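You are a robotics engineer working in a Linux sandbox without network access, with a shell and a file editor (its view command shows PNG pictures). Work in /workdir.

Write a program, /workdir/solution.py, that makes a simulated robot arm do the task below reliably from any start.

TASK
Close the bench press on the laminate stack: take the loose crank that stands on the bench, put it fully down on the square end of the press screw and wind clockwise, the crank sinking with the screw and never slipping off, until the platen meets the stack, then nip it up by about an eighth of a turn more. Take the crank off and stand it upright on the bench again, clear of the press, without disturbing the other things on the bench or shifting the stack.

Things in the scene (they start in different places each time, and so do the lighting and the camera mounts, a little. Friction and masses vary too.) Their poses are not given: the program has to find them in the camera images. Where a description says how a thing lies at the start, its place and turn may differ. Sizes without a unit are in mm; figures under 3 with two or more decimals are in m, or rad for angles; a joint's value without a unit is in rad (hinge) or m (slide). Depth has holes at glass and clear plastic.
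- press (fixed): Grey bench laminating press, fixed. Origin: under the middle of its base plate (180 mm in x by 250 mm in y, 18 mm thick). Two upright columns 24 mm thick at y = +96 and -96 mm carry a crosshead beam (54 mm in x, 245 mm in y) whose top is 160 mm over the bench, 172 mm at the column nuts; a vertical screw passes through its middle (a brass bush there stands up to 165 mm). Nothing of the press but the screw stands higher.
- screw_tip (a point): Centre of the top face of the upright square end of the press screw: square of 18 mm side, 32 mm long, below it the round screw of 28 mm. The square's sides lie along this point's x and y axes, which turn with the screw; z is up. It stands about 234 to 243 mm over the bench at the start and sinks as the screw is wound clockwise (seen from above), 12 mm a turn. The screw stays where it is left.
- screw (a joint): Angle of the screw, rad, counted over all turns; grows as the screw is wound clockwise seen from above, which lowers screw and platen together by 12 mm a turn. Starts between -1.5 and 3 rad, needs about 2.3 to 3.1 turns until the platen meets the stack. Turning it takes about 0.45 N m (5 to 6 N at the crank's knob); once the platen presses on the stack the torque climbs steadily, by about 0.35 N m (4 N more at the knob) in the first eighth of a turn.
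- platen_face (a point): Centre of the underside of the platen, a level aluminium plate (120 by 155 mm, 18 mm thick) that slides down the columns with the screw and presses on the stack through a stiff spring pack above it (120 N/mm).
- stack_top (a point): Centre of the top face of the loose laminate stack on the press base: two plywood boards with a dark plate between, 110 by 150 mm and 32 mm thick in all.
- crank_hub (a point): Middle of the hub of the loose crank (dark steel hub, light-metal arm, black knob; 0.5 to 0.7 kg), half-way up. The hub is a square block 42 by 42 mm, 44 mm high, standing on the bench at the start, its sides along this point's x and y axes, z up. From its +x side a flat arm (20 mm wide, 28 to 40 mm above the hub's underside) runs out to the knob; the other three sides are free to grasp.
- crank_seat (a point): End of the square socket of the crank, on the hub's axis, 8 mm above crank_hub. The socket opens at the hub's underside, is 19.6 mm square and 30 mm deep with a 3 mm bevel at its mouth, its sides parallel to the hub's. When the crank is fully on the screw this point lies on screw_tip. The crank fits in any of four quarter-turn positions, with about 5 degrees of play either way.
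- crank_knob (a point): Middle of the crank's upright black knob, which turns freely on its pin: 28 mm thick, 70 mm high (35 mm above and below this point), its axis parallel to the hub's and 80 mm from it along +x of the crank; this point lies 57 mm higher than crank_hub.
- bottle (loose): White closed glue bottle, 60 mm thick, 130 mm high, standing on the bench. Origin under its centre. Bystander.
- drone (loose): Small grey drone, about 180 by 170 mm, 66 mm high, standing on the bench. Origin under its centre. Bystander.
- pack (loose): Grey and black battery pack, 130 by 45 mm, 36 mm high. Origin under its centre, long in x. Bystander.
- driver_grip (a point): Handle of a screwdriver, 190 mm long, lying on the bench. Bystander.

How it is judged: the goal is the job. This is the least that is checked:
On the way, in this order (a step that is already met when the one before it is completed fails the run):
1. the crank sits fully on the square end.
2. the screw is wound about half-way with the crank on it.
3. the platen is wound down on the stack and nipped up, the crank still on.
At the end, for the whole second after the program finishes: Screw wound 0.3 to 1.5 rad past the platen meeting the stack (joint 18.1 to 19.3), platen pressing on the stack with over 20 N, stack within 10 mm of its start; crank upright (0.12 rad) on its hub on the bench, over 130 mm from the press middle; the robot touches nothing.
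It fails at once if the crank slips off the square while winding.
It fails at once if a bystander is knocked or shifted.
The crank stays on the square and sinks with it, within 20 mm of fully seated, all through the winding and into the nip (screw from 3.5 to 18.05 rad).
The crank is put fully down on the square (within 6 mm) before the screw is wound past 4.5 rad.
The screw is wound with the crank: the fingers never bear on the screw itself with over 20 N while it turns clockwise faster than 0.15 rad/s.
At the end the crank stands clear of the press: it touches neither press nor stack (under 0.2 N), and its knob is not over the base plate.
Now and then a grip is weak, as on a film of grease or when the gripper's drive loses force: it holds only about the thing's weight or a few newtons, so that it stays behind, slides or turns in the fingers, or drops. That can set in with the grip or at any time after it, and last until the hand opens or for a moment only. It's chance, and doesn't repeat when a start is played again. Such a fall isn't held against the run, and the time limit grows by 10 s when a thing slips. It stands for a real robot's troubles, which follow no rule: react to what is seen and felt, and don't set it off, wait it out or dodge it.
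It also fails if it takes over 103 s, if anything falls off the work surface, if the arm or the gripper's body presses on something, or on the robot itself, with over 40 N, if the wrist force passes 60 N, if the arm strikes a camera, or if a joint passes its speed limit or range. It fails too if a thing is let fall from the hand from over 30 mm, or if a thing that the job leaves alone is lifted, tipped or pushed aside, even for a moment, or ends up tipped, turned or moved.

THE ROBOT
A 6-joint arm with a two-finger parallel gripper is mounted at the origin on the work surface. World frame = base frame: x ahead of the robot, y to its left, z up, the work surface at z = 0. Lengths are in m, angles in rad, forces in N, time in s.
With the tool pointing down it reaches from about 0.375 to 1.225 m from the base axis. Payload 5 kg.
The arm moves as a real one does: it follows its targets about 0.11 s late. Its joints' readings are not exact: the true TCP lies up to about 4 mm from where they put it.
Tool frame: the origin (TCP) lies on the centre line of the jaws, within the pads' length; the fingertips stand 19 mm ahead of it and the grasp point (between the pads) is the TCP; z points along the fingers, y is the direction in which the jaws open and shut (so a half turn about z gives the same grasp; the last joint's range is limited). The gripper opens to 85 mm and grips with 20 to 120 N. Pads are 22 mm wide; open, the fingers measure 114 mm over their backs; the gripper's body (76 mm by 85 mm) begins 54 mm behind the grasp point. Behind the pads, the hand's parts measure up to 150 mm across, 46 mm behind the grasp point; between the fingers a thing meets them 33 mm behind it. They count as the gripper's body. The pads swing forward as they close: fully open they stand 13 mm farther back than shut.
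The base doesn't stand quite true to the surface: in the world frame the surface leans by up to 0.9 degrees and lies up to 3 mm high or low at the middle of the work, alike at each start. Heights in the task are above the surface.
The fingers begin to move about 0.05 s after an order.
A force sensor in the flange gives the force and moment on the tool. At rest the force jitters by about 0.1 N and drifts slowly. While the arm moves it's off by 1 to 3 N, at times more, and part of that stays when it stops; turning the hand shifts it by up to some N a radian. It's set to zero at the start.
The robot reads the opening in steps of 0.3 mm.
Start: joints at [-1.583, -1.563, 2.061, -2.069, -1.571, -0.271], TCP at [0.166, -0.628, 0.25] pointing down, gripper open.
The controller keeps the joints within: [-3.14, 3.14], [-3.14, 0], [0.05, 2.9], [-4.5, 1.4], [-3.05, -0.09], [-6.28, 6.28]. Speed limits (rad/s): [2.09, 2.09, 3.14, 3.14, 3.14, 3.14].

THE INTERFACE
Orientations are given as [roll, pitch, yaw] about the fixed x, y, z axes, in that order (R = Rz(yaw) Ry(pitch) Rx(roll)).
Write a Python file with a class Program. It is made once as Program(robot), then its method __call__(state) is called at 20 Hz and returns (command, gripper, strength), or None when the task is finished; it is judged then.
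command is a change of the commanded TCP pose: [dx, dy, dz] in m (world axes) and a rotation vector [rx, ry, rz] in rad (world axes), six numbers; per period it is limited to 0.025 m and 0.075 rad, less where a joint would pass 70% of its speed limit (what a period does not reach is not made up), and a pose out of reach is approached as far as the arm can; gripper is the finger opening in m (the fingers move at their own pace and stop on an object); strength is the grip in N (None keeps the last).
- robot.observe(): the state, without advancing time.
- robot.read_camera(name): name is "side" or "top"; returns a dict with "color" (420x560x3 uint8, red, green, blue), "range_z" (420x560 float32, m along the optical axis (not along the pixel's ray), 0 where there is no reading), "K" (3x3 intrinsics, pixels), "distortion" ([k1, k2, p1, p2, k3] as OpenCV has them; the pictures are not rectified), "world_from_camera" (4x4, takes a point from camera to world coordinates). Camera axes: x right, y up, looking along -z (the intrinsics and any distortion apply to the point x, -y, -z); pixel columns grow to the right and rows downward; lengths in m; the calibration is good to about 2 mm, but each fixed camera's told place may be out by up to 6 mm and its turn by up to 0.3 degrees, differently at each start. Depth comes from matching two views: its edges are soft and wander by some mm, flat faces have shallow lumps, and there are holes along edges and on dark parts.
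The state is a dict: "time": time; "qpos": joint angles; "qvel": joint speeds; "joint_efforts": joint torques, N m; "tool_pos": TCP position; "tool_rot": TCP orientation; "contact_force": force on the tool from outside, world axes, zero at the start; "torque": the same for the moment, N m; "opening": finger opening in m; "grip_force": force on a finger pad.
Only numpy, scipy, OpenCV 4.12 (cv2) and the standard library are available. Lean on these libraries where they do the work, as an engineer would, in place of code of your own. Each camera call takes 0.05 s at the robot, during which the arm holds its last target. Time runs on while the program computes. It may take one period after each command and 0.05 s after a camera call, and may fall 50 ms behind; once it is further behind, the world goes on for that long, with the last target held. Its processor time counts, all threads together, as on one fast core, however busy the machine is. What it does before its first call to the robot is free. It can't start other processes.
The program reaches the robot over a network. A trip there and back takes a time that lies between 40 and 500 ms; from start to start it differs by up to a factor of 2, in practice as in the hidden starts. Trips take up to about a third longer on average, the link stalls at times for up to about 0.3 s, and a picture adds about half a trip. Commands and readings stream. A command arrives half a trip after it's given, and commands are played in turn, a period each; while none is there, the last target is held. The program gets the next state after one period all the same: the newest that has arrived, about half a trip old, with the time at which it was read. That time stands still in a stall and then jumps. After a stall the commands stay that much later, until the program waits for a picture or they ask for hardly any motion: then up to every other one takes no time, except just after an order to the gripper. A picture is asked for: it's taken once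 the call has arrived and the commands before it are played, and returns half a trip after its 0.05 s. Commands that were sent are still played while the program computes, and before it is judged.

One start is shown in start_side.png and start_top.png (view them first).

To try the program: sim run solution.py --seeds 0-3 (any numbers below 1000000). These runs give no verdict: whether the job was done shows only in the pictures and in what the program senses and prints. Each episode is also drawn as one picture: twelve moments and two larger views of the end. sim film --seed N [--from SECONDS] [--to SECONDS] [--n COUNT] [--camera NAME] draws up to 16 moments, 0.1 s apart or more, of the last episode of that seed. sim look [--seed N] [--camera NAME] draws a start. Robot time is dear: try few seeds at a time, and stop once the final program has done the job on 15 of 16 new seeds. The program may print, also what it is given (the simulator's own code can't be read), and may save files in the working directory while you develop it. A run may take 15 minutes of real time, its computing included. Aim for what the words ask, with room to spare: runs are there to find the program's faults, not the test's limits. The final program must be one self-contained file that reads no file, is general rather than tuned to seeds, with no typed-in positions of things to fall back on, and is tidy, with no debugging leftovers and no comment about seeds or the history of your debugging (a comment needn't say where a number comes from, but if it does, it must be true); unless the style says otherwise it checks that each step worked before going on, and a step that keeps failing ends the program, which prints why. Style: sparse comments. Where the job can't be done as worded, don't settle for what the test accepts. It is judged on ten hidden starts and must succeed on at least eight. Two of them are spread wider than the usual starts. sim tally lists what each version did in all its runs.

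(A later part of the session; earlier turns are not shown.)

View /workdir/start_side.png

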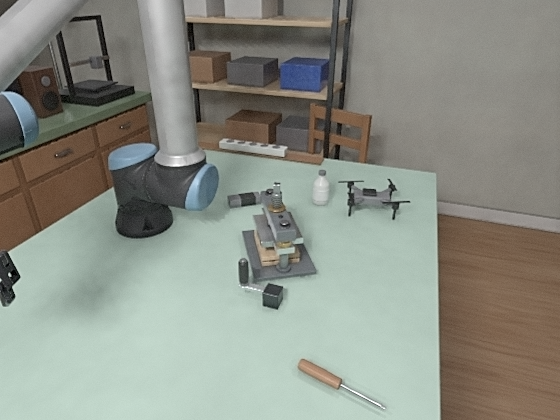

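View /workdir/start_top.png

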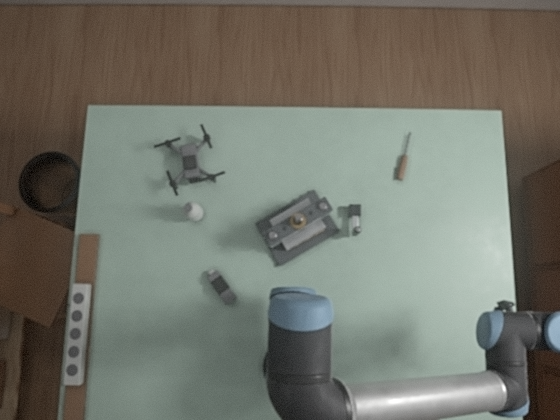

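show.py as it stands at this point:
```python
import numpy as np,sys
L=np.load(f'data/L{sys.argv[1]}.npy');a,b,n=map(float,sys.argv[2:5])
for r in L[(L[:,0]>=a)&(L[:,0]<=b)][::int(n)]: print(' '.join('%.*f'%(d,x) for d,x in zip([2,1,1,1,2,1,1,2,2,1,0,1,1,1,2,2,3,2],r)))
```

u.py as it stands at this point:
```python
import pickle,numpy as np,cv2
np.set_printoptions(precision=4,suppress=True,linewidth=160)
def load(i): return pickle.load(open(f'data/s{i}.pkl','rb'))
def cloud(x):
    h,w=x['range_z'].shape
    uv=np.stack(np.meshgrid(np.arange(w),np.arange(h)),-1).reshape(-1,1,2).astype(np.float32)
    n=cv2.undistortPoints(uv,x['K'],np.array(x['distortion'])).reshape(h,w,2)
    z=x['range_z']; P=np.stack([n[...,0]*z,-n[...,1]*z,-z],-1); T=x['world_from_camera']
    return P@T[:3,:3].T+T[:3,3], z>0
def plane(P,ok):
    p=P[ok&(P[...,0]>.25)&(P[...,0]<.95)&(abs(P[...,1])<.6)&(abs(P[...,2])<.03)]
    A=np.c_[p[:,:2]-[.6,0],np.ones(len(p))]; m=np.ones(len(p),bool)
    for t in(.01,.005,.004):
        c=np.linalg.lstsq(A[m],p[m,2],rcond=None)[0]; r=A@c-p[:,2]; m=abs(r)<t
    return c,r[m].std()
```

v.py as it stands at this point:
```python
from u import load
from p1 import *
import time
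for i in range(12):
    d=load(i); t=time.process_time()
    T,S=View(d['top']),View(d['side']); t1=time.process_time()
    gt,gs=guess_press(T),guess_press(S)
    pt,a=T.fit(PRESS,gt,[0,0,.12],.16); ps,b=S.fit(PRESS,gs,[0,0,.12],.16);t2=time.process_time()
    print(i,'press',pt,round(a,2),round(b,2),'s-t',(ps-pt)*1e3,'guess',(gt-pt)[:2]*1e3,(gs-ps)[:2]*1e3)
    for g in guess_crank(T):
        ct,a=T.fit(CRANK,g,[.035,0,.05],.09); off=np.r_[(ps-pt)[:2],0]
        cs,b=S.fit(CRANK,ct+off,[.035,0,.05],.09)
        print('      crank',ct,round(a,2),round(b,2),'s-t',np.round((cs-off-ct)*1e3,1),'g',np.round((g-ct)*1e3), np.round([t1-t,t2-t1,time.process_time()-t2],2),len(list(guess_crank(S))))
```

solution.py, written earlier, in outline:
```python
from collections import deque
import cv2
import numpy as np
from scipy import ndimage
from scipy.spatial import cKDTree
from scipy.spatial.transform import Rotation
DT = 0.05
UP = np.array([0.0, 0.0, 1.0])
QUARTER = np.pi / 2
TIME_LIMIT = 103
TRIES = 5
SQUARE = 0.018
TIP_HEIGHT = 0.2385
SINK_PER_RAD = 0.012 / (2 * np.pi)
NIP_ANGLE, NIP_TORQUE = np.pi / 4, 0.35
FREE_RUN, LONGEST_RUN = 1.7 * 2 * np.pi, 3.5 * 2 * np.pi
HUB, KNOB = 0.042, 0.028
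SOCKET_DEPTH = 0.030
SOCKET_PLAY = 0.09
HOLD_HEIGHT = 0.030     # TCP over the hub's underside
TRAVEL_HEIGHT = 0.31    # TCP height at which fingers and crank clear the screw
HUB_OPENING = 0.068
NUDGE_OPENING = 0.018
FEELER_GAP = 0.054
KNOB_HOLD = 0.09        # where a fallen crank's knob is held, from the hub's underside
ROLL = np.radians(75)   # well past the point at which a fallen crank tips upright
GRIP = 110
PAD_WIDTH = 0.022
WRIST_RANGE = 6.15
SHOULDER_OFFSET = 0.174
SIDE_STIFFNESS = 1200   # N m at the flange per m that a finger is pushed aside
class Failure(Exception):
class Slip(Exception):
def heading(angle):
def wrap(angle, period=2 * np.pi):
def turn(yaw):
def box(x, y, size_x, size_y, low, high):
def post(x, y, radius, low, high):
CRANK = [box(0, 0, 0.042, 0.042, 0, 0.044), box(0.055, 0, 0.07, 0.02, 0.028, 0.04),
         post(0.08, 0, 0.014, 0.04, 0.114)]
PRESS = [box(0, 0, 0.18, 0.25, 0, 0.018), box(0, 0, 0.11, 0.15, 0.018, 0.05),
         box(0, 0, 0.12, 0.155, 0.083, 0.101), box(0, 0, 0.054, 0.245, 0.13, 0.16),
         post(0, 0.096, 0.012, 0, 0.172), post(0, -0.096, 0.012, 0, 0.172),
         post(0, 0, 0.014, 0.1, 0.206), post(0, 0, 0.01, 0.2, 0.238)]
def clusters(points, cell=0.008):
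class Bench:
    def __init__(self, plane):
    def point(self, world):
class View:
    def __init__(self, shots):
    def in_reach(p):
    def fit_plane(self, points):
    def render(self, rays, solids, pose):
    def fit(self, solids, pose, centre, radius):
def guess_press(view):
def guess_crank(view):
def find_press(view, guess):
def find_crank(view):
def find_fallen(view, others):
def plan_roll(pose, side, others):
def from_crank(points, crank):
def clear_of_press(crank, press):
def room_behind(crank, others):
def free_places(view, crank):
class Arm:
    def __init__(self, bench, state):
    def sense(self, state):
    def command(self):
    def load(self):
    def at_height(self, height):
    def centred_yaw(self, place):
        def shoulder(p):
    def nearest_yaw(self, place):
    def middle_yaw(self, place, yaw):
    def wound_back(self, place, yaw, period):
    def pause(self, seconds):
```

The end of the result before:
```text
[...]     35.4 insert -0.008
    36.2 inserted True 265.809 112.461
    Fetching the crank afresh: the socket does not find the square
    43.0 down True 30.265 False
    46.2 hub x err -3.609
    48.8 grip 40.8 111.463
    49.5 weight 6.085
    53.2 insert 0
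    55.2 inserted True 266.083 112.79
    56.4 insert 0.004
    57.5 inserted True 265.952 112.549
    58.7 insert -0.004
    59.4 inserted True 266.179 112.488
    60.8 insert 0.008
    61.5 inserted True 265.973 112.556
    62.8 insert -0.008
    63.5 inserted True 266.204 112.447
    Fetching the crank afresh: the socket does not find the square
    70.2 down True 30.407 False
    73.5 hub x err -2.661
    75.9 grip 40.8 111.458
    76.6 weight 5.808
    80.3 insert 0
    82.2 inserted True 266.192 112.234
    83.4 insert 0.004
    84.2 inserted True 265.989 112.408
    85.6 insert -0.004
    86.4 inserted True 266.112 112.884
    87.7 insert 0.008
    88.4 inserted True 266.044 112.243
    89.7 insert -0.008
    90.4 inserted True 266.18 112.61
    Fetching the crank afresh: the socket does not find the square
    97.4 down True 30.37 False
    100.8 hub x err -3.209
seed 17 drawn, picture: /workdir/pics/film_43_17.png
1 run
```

```bash
cd /workdir; python3 show.py 28 35.2 36.5 2; echo; python3 show.py 28 19 21 8; echo;  python3 show.py 29 27.9 36.6 3; sim film --seed 16 --from 26 --to 36.3 --n 6 --camera top
```

View /workdir/pics/film_42_16.png

```text
35.23 577.8 348.0 49.4 5.65 577.7 348.0 51.64 5.65 41.9 9 3.1 1.0 -1.6 0.04 -0.09 -0.016 -5.37
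35.33 577.8 348.0 48.7 5.65 577.7 348.0 50.94 5.65 41.9 9 3.5 0.5 -1.2 -0.03 -0.10 -0.010 -5.37
35.42 577.8 348.0 50.5 5.65 578.0 348.0 50.47 5.65 41.9 10 0.4 -1.8 11.0 -0.81 0.79 0.023 -5.37
35.52 577.8 348.0 50.5 5.65 578.4 348.0 50.10 5.65 41.9 11 1.5 -4.0 15.8 -1.32 0.50 0.029 -5.37
35.63 577.8 348.0 50.5 5.65 578.8 348.0 49.77 5.65 41.9 11 2.0 -4.0 16.4 -1.42 0.19 0.027 -5.37
35.73 577.8 348.0 50.5 5.65 577.9 348.0 49.98 5.65 53.9 0 3.2 1.2 0.8 0.06 -0.06 -0.021 -5.37
35.82 577.8 348.0 47.9 5.65 577.8 348.1 50.40 5.65 66.9 0 3.1 1.4 0.7 0.07 -0.08 -0.015 -5.37

19.03 577.8 348.0 133.2 5.71 577.9 348.1 216.68 5.71 68.0 0 3.7 1.7 -1.9 0.07 -0.07 -0.017 -5.42
19.43 577.8 348.0 32.9 5.71 578.2 348.2 104.90 5.71 68.0 0 4.7 2.5 0.8 0.08 -0.10 -0.010 -5.42
19.82 577.8 348.0 30.0 5.71 577.9 348.2 31.16 5.71 68.0 0 -3.4 0.8 18.9 0.69 0.63 0.251 -5.42
20.24 577.8 348.0 30.0 5.71 578.5 348.5 30.93 5.71 66.6 0 -4.9 1.8 30.5 1.38 0.61 0.382 -5.42
20.64 577.8 348.0 30.0 5.71 578.0 348.1 30.28 5.71 40.8 110 1.6 0.2 8.2 -0.27 0.56 -0.012 -5.42

27.94 595.2 -14.4 265.7 5.48 594.9 -14.2 267.49 5.48 40.8 111 -0.5 -0.7 -5.0 0.06 0.03 -0.005 -5.79
28.09 595.2 -14.4 264.5 5.48 594.9 -14.3 266.30 5.48 40.8 111 -1.5 -0.2 -5.2 0.06 0.02 -0.002 -5.79
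28.23 595.2 -14.4 266.5 5.48 595.3 -14.4 265.80 5.48 40.8 112 -3.5 0.3 7.0 0.20 0.61 -0.019 -5.79
28.38 595.2 -14.4 269.8 5.48 595.8 -14.6 265.55 5.48 40.8 114 -7.4 0.5 18.9 0.29 1.42 -0.035 -5.79
28.53 595.2 -14.4 269.8 5.48 595.1 -14.3 266.44 5.48 40.8 112 -1.6 -0.3 -5.9 0.08 0.06 -0.012 -5.79
28.68 595.2 -14.4 269.8 5.48 594.9 -14.3 268.93 5.48 40.8 112 -0.9 0.2 -5.1 0.05 -0.02 -0.020 -5.79
28.84 595.7 -14.9 269.8 5.48 594.9 -14.3 269.24 5.48 40.8 112 -1.3 -0.6 -5.8 0.06 -0.01 -0.016 -5.79
28.98 598.0 -17.3 269.8 5.48 594.9 -14.2 269.24 5.48 40.8 112 -1.2 -0.2 -5.7 0.06 -0.01 -0.012 -5.79
29.14 598.0 -17.3 269.8 5.48 595.8 -15.2 269.24 5.48 40.8 112 -1.7 -0.0 -5.9 0.09 0.02 -0.011 -5.79
29.29 598.0 -17.3 269.8 5.48 597.4 -16.9 269.25 5.48 40.8 112 -1.3 0.3 -5.5 0.03 -0.04 -0.027 -5.79
29.29 598.0 -17.3 269.8 5.48 597.4 -16.9 269.25 5.48 40.8 112 -1.3 0.3 -5.5 0.03 -0.04 -0.027 -5.79
29.58 598.0 -17.3 269.0 5.48 597.6 -17.1 269.24 5.48 40.8 112 -1.3 -0.1 -5.5 0.05 -0.01 -0.018 -5.79
29.74 598.0 -17.3 267.7 5.48 597.7 -17.1 269.15 5.48 40.8 112 -1.7 -0.5 -4.9 0.06 -0.01 -0.008 -5.79
29.89 598.0 -17.3 266.5 5.48 597.7 -17.1 268.16 5.48 40.8 112 -1.7 -0.8 -5.2 0.06 0.00 -0.004 -5.79
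30.04 598.0 -17.3 265.2 5.48 597.6 -17.1 266.92 5.48 40.8 112 -1.6 -0.5 -5.2 0.06 0.00 -0.008 -5.79
30.19 598.0 -17.3 264.0 5.48 597.8 -17.2 265.87 5.48 40.8 112 -2.3 -0.2 1.1 0.07 0.17 -0.014 -5.79
30.33 598.0 -17.3 267.6 5.48 598.3 -17.4 265.53 5.48 40.8 113 -4.7 0.2 11.7 0.18 0.87 -0.028 -5.79
30.48 598.0 -17.3 269.6 5.48 598.6 -17.4 265.43 5.48 40.8 114 -4.3 0.6 11.5 0.24 0.89 -0.025 -5.79
30.64 598.0 -17.3 269.6 5.48 597.7 -17.1 267.74 5.48 40.8 112 -1.6 -0.3 -5.4 0.07 -0.00 -0.007 -5.79
30.78 598.0 -17.3 269.6 5.48 597.7 -17.1 269.03 5.48 40.8 112 -1.0 -0.9 -5.8 0.08 -0.01 0.001 -5.79
30.94 595.2 -14.4 269.6 5.48 597.7 -17.1 269.08 5.48 40.8 112 -1.2 -0.9 -6.1 0.08 -0.02 0.004 -5.79
31.09 592.5 -11.5 269.6 5.48 597.4 -16.9 269.08 5.48 40.8 112 -0.6 -1.5 -6.0 -0.01 -0.10 0.002 -5.79
31.24 592.5 -11.5 269.6 5.48 593.9 -13.2 269.06 5.48 40.8 112 -1.7 -1.1 -4.8 0.14 0.07 0.005 -5.79
31.39 592.5 -11.5 269.6 5.48 592.2 -11.5 269.08 5.48 40.8 112 -1.3 -0.2 -5.2 0.09 0.02 0.014 -5.79
31.53 592.5 -11.5 268.8 5.48 592.1 -11.4 269.09 5.48 40.8 112 -1.6 -0.7 -5.1 0.08 0.01 0.000 -5.78
31.69 592.5 -11.5 267.6 5.48 592.1 -11.4 268.99 5.48 40.8 112 -1.2 -1.1 -5.0 0.08 0.01 0.013 -5.78
31.84 592.5 -11.5 266.3 5.48 592.1 -11.4 268.01 5.48 40.8 112 -1.6 -1.1 -5.2 0.07 0.01 0.006 -5.78
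31.99 592.5 -11.5 265.1 5.48 592.1 -11.4 266.79 5.48 40.8 112 -1.3 -0.9 -5.1 0.07 0.00 0.001 -5.78
32.13 592.5 -11.5 264.0 5.48 592.3 -11.4 265.91 5.48 40.8 112 -2.8 -0.7 2.6 0.18 0.27 0.002 -5.78
32.28 592.5 -11.5 269.2 5.48 592.9 -11.6 265.66 5.48 40.8 113 -5.9 0.5 15.5 0.33 1.22 -0.020 -5.78
32.43 592.5 -11.5 269.8 5.48 592.6 -11.5 266.11 5.48 40.8 112 -1.5 -0.9 -4.8 0.07 0.02 0.010 -5.78
32.58 592.5 -11.5 269.8 5.48 592.2 -11.4 268.62 5.48 40.8 112 -1.9 -0.7 -5.1 0.07 -0.02 -0.005 -5.78
32.74 592.5 -11.5 269.8 5.48 592.1 -11.4 269.26 5.48 40.8 112 -1.5 -0.9 -5.5 0.08 -0.00 0.001 -5.78
32.88 599.4 -18.7 269.8 5.48 592.1 -11.4 269.27 5.48 40.8 112 -1.0 -0.9 -5.7 0.07 -0.01 -0.003 -5.78
33.04 600.8 -20.1 269.8 5.48 593.6 -12.9 269.25 5.48 40.8 112 -2.7 0.1 -5.8 0.20 0.11 -0.014 -5.79
33.18 600.8 -20.1 269.8 5.48 599.1 -18.6 269.32 5.48 40.8 112 -0.9 -0.9 -5.8 -0.09 -0.13 -0.027 -5.79
33.33 600.8 -20.1 269.8 5.48 600.3 -19.9 269.26 5.48 40.8 112 -1.1 -0.6 -5.1 0.04 -0.01 -0.017 -5.79
33.49 600.8 -20.1 269.0 5.48 600.4 -20.0 269.25 5.48 40.8 112 -1.7 -0.2 -4.8 0.05 0.00 -0.012 -5.79
33.63 600.8 -20.1 267.7 5.48 600.4 -20.0 269.21 5.48 40.8 112 -1.6 -0.1 -5.1 0.05 -0.00 -0.016 -5.79
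33.77 600.8 -20.1 266.5 5.48 600.4 -20.0 268.32 5.48 40.8 112 -1.4 -0.7 -5.4 0.06 0.00 -0.008 -5.79
33.93 600.8 -20.1 265.2 5.48 600.4 -20.0 267.01 5.48 40.8 112 -0.7 -0.3 -5.5 0.06 0.02 -0.001 -5.79
34.09 600.8 -20.1 264.1 5.48 600.6 -20.1 266.00 5.48 40.8 112 -2.8 0.1 3.3 0.30 0.48 0.005 -5.79
34.23 600.8 -20.1 269.2 5.48 601.1 -20.2 265.68 5.48 40.8 113 -5.8 0.9 14.6 0.69 1.47 0.023 -5.79
34.38 600.8 -20.1 269.9 5.48 600.9 -20.2 266.25 5.48 40.8 112 -1.4 -0.5 -4.6 0.05 -0.09 -0.010 -5.79
34.53 600.8 -20.1 269.9 5.48 600.5 -20.0 268.71 5.48 40.8 112 -1.0 -0.3 -5.2 0.06 -0.02 -0.015 -5.79
34.68 600.8 -20.1 269.9 5.48 600.4 -20.0 269.34 5.48 40.8 112 -1.3 -0.1 -5.1 0.06 0.01 -0.020 -5.79
34.83 591.6 -10.5 269.9 5.48 600.4 -20.0 269.36 5.48 40.8 112 -1.0 -0.2 -5.7 0.06 -0.01 -0.017 -5.79
34.98 589.7 -8.6 269.9 5.48 598.8 -18.3 269.38 5.48 40.8 112 -0.6 -1.6 -5.8 -0.13 -0.18 -0.001 -5.79
35.14 589.7 -8.6 269.9 5.48 590.9 -10.1 269.30 5.48 40.8 112 -1.4 0.3 -4.5 0.24 0.19 0.019 -5.78
35.29 589.7 -8.6 269.9 5.48 589.4 -8.6 269.37 5.48 40.8 112 -1.0 -1.0 -5.5 0.10 0.01 0.012 -5.78
35.43 589.7 -8.6 269.5 5.48 589.3 -8.5 269.37 5.48 40.8 112 -1.2 -1.2 -5.6 0.08 0.01 0.014 -5.78
35.58 589.7 -8.6 268.3 5.48 589.3 -8.5 269.35 5.48 40.8 112 -0.9 -0.8 -5.4 0.08 0.01 0.019 -5.78
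35.74 589.7 -8.6 267.1 5.48 589.4 -8.5 268.69 5.48 40.8 112 -1.5 -1.0 -5.1 0.08 0.01 0.010 -5.78
35.88 589.7 -8.6 265.8 5.48 589.3 -8.5 267.57 5.48 40.8 112 -1.7 -0.7 -4.9 0.07 0.02 0.000 -5.78
36.03 589.7 -8.6 264.6 5.48 589.3 -8.5 266.35 5.48 40.8 112 -1.6 -0.7 -5.3 0.07 0.00 -0.001 -5.78
36.18 589.7 -8.6 266.5 5.48 589.8 -8.6 265.81 5.48 40.8 112 -4.3 0.1 7.8 0.30 0.74 -0.013 -5.78
36.33 589.7 -8.6 269.8 5.48 590.3 -8.8 265.61 5.48 40.8 114 -6.6 1.4 18.8 0.42 1.32 -0.031 -5.78
36.48 589.7 -8.6 269.8 5.48 589.4 -8.5 266.72 5.48 40.8 112 -1.7 -0.7 -5.6 0.08 0.05 -0.008 -5.78
picture: /workdir/pics/part_2_16.png
```

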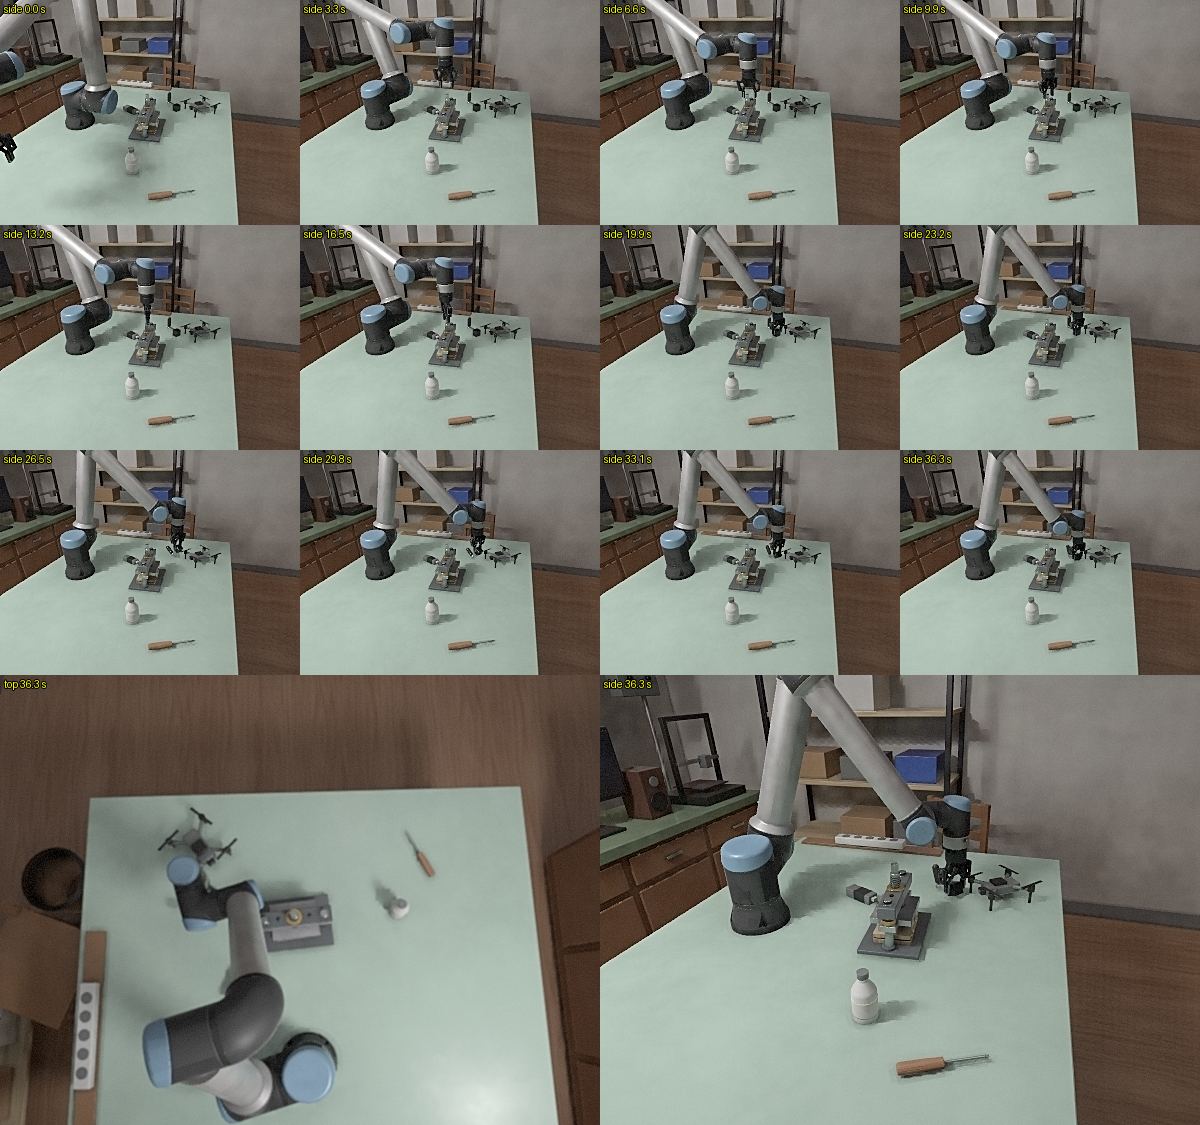

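```bash
cd /workdir; cat > v.py <<'E'
import pickle,glob,sys
from solution import *
np.set_printoptions(precision=3,suppress=True)
from u import load
S=[(f's{i}',load(i)['top'][:2]) for i in range(12)]+[(f,pickle.load(open(f'data/P{f}_0.pkl','rb'))[0]) for f in(23,24,26,27,28,29)]
ims=[]
for n,sh in S:
    v=View(sh);c=find_crank(v);p=v.points[v.points[:,2]>.012];q=turn(-c[2]).apply(p-np.r_[c[:2],0])
    im=np.full((300,300,3),255,np.uint8)
    for x,y,z in q[np.argsort(q[:,2])]:
        cv2.circle(im,(int(150+x*1e3),int(150-y*1e3)),2,[int(k) for k in cv2.applyColorMap(np.uint8([[min(255,z*2000)]]),2)[0,0]],-1)
    cv2.rectangle(im,(130,80),(170,220),0);cv2.rectangle(im,(0,0),(299,299),0);cv2.putText(im,str(n),(5,15),0,.5,0);ims.append(im)
top=np.vstack([np.hstack(ims[i:i+6]) for i in(0,6,12)])
e=[pickle.load(open(f'data/P28_{k}.pkl','rb'))[0][0]['color'][a:a+120,b:b+150,::-1] for k,a,b in((0,110,120),(1,130,270),(2,130,270))]
cv2.imwrite('a.png',np.vstack([top,cv2.resize(np.hstack(e),None,fx=4,fy=4,interpolation=2)]))
E
python3 v.py; python3 show.py 28 19.4 20.5 1
```

View /workdir/a.png

```text
19.43 577.8 348.0 32.9 5.71 578.2 348.2 104.90 5.71 68.0 0 4.7 2.5 0.8 0.08 -0.10 -0.010 -5.42
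19.49 577.8 348.0 30.0 5.71 578.2 348.2 85.26 5.71 68.0 0 2.8 1.3 0.1 0.08 -0.11 -0.006 -5.42
19.54 577.8 348.0 30.0 5.71 578.1 348.1 70.82 5.71 68.0 0 4.3 1.3 -0.5 0.07 -0.11 -0.010 -5.42
19.58 577.8 348.0 30.0 5.71 577.9 348.1 59.82 5.71 68.0 0 5.0 1.0 -1.4 0.07 -0.12 -0.010 -5.42
19.63 577.8 348.0 30.0 5.71 577.7 348.0 48.65 5.71 68.0 0 2.7 1.5 -1.6 0.07 -0.10 -0.004 -5.42
19.69 577.8 348.0 30.0 5.71 577.5 347.9 39.06 5.71 68.0 0 3.9 1.4 -1.5 0.07 -0.09 -0.020 -5.42
19.74 577.8 348.0 30.0 5.71 577.4 347.9 33.96 5.71 68.0 0 2.6 1.5 -0.6 0.17 0.07 0.044 -5.42
19.79 577.8 348.0 30.0 5.71 577.4 348.0 31.48 5.71 68.0 0 -3.9 0.3 18.8 0.62 0.77 0.249 -5.42
19.82 577.8 348.0 30.0 5.71 577.9 348.2 31.16 5.71 68.0 0 -3.4 0.8 18.9 0.69 0.63 0.251 -5.42
19.88 577.8 348.0 30.0 5.71 578.3 348.3 30.98 5.71 68.0 0 -3.2 0.8 18.1 0.67 0.62 0.235 -5.42
19.94 577.8 348.0 30.0 5.71 578.4 348.4 30.90 5.71 68.0 0 -3.3 0.9 17.7 0.63 0.62 0.230 -5.42
19.99 577.8 348.0 30.0 5.71 578.4 348.4 30.87 5.71 68.0 0 -3.1 0.8 17.0 0.62 0.64 0.226 -5.42
20.04 577.8 348.0 30.0 5.71 578.4 348.4 30.87 5.71 68.0 0 -2.9 0.7 17.1 0.61 0.63 0.221 -5.42
20.08 577.8 348.0 30.0 5.71 578.5 348.4 30.88 5.71 68.0 0 -2.3 0.8 17.0 0.61 0.62 0.227 -5.42
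20.12 577.8 348.0 30.0 5.71 578.5 348.4 30.87 5.71 68.0 0 -2.4 0.7 17.1 0.61 0.62 0.223 -5.42
20.19 577.8 348.0 30.0 5.71 578.5 348.4 30.88 5.71 68.0 0 -2.6 0.8 17.1 0.61 0.61 0.221 -5.42
20.24 577.8 348.0 30.0 5.71 578.5 348.5 30.93 5.71 66.6 0 -4.9 1.8 30.5 1.38 0.61 0.382 -5.42
20.28 577.8 348.0 30.0 5.71 579.4 349.1 31.73 5.71 61.2 0 -1.3 12.9 38.0 4.30 -0.46 0.793 -5.42
20.33 577.8 348.0 30.0 5.71 579.0 348.7 31.33 5.71 53.9 0 3.5 1.1 0.6 0.03 -0.03 -0.011 -5.42
20.38 577.8 348.0 30.0 5.71 578.1 348.2 30.42 5.71 47.9 0 3.0 1.4 -0.2 0.06 -0.07 -0.016 -5.42
20.43 577.8 348.0 30.0 5.71 577.9 348.1 30.17 5.71 45.2 0 3.7 1.1 0.3 0.05 -0.09 -0.015 -5.42
20.49 577.8 348.0 30.0 5.71 577.8 348.0 30.05 5.71 42.4 0 3.9 0.8 0.7 0.00 -0.12 -0.006 -5.42
```

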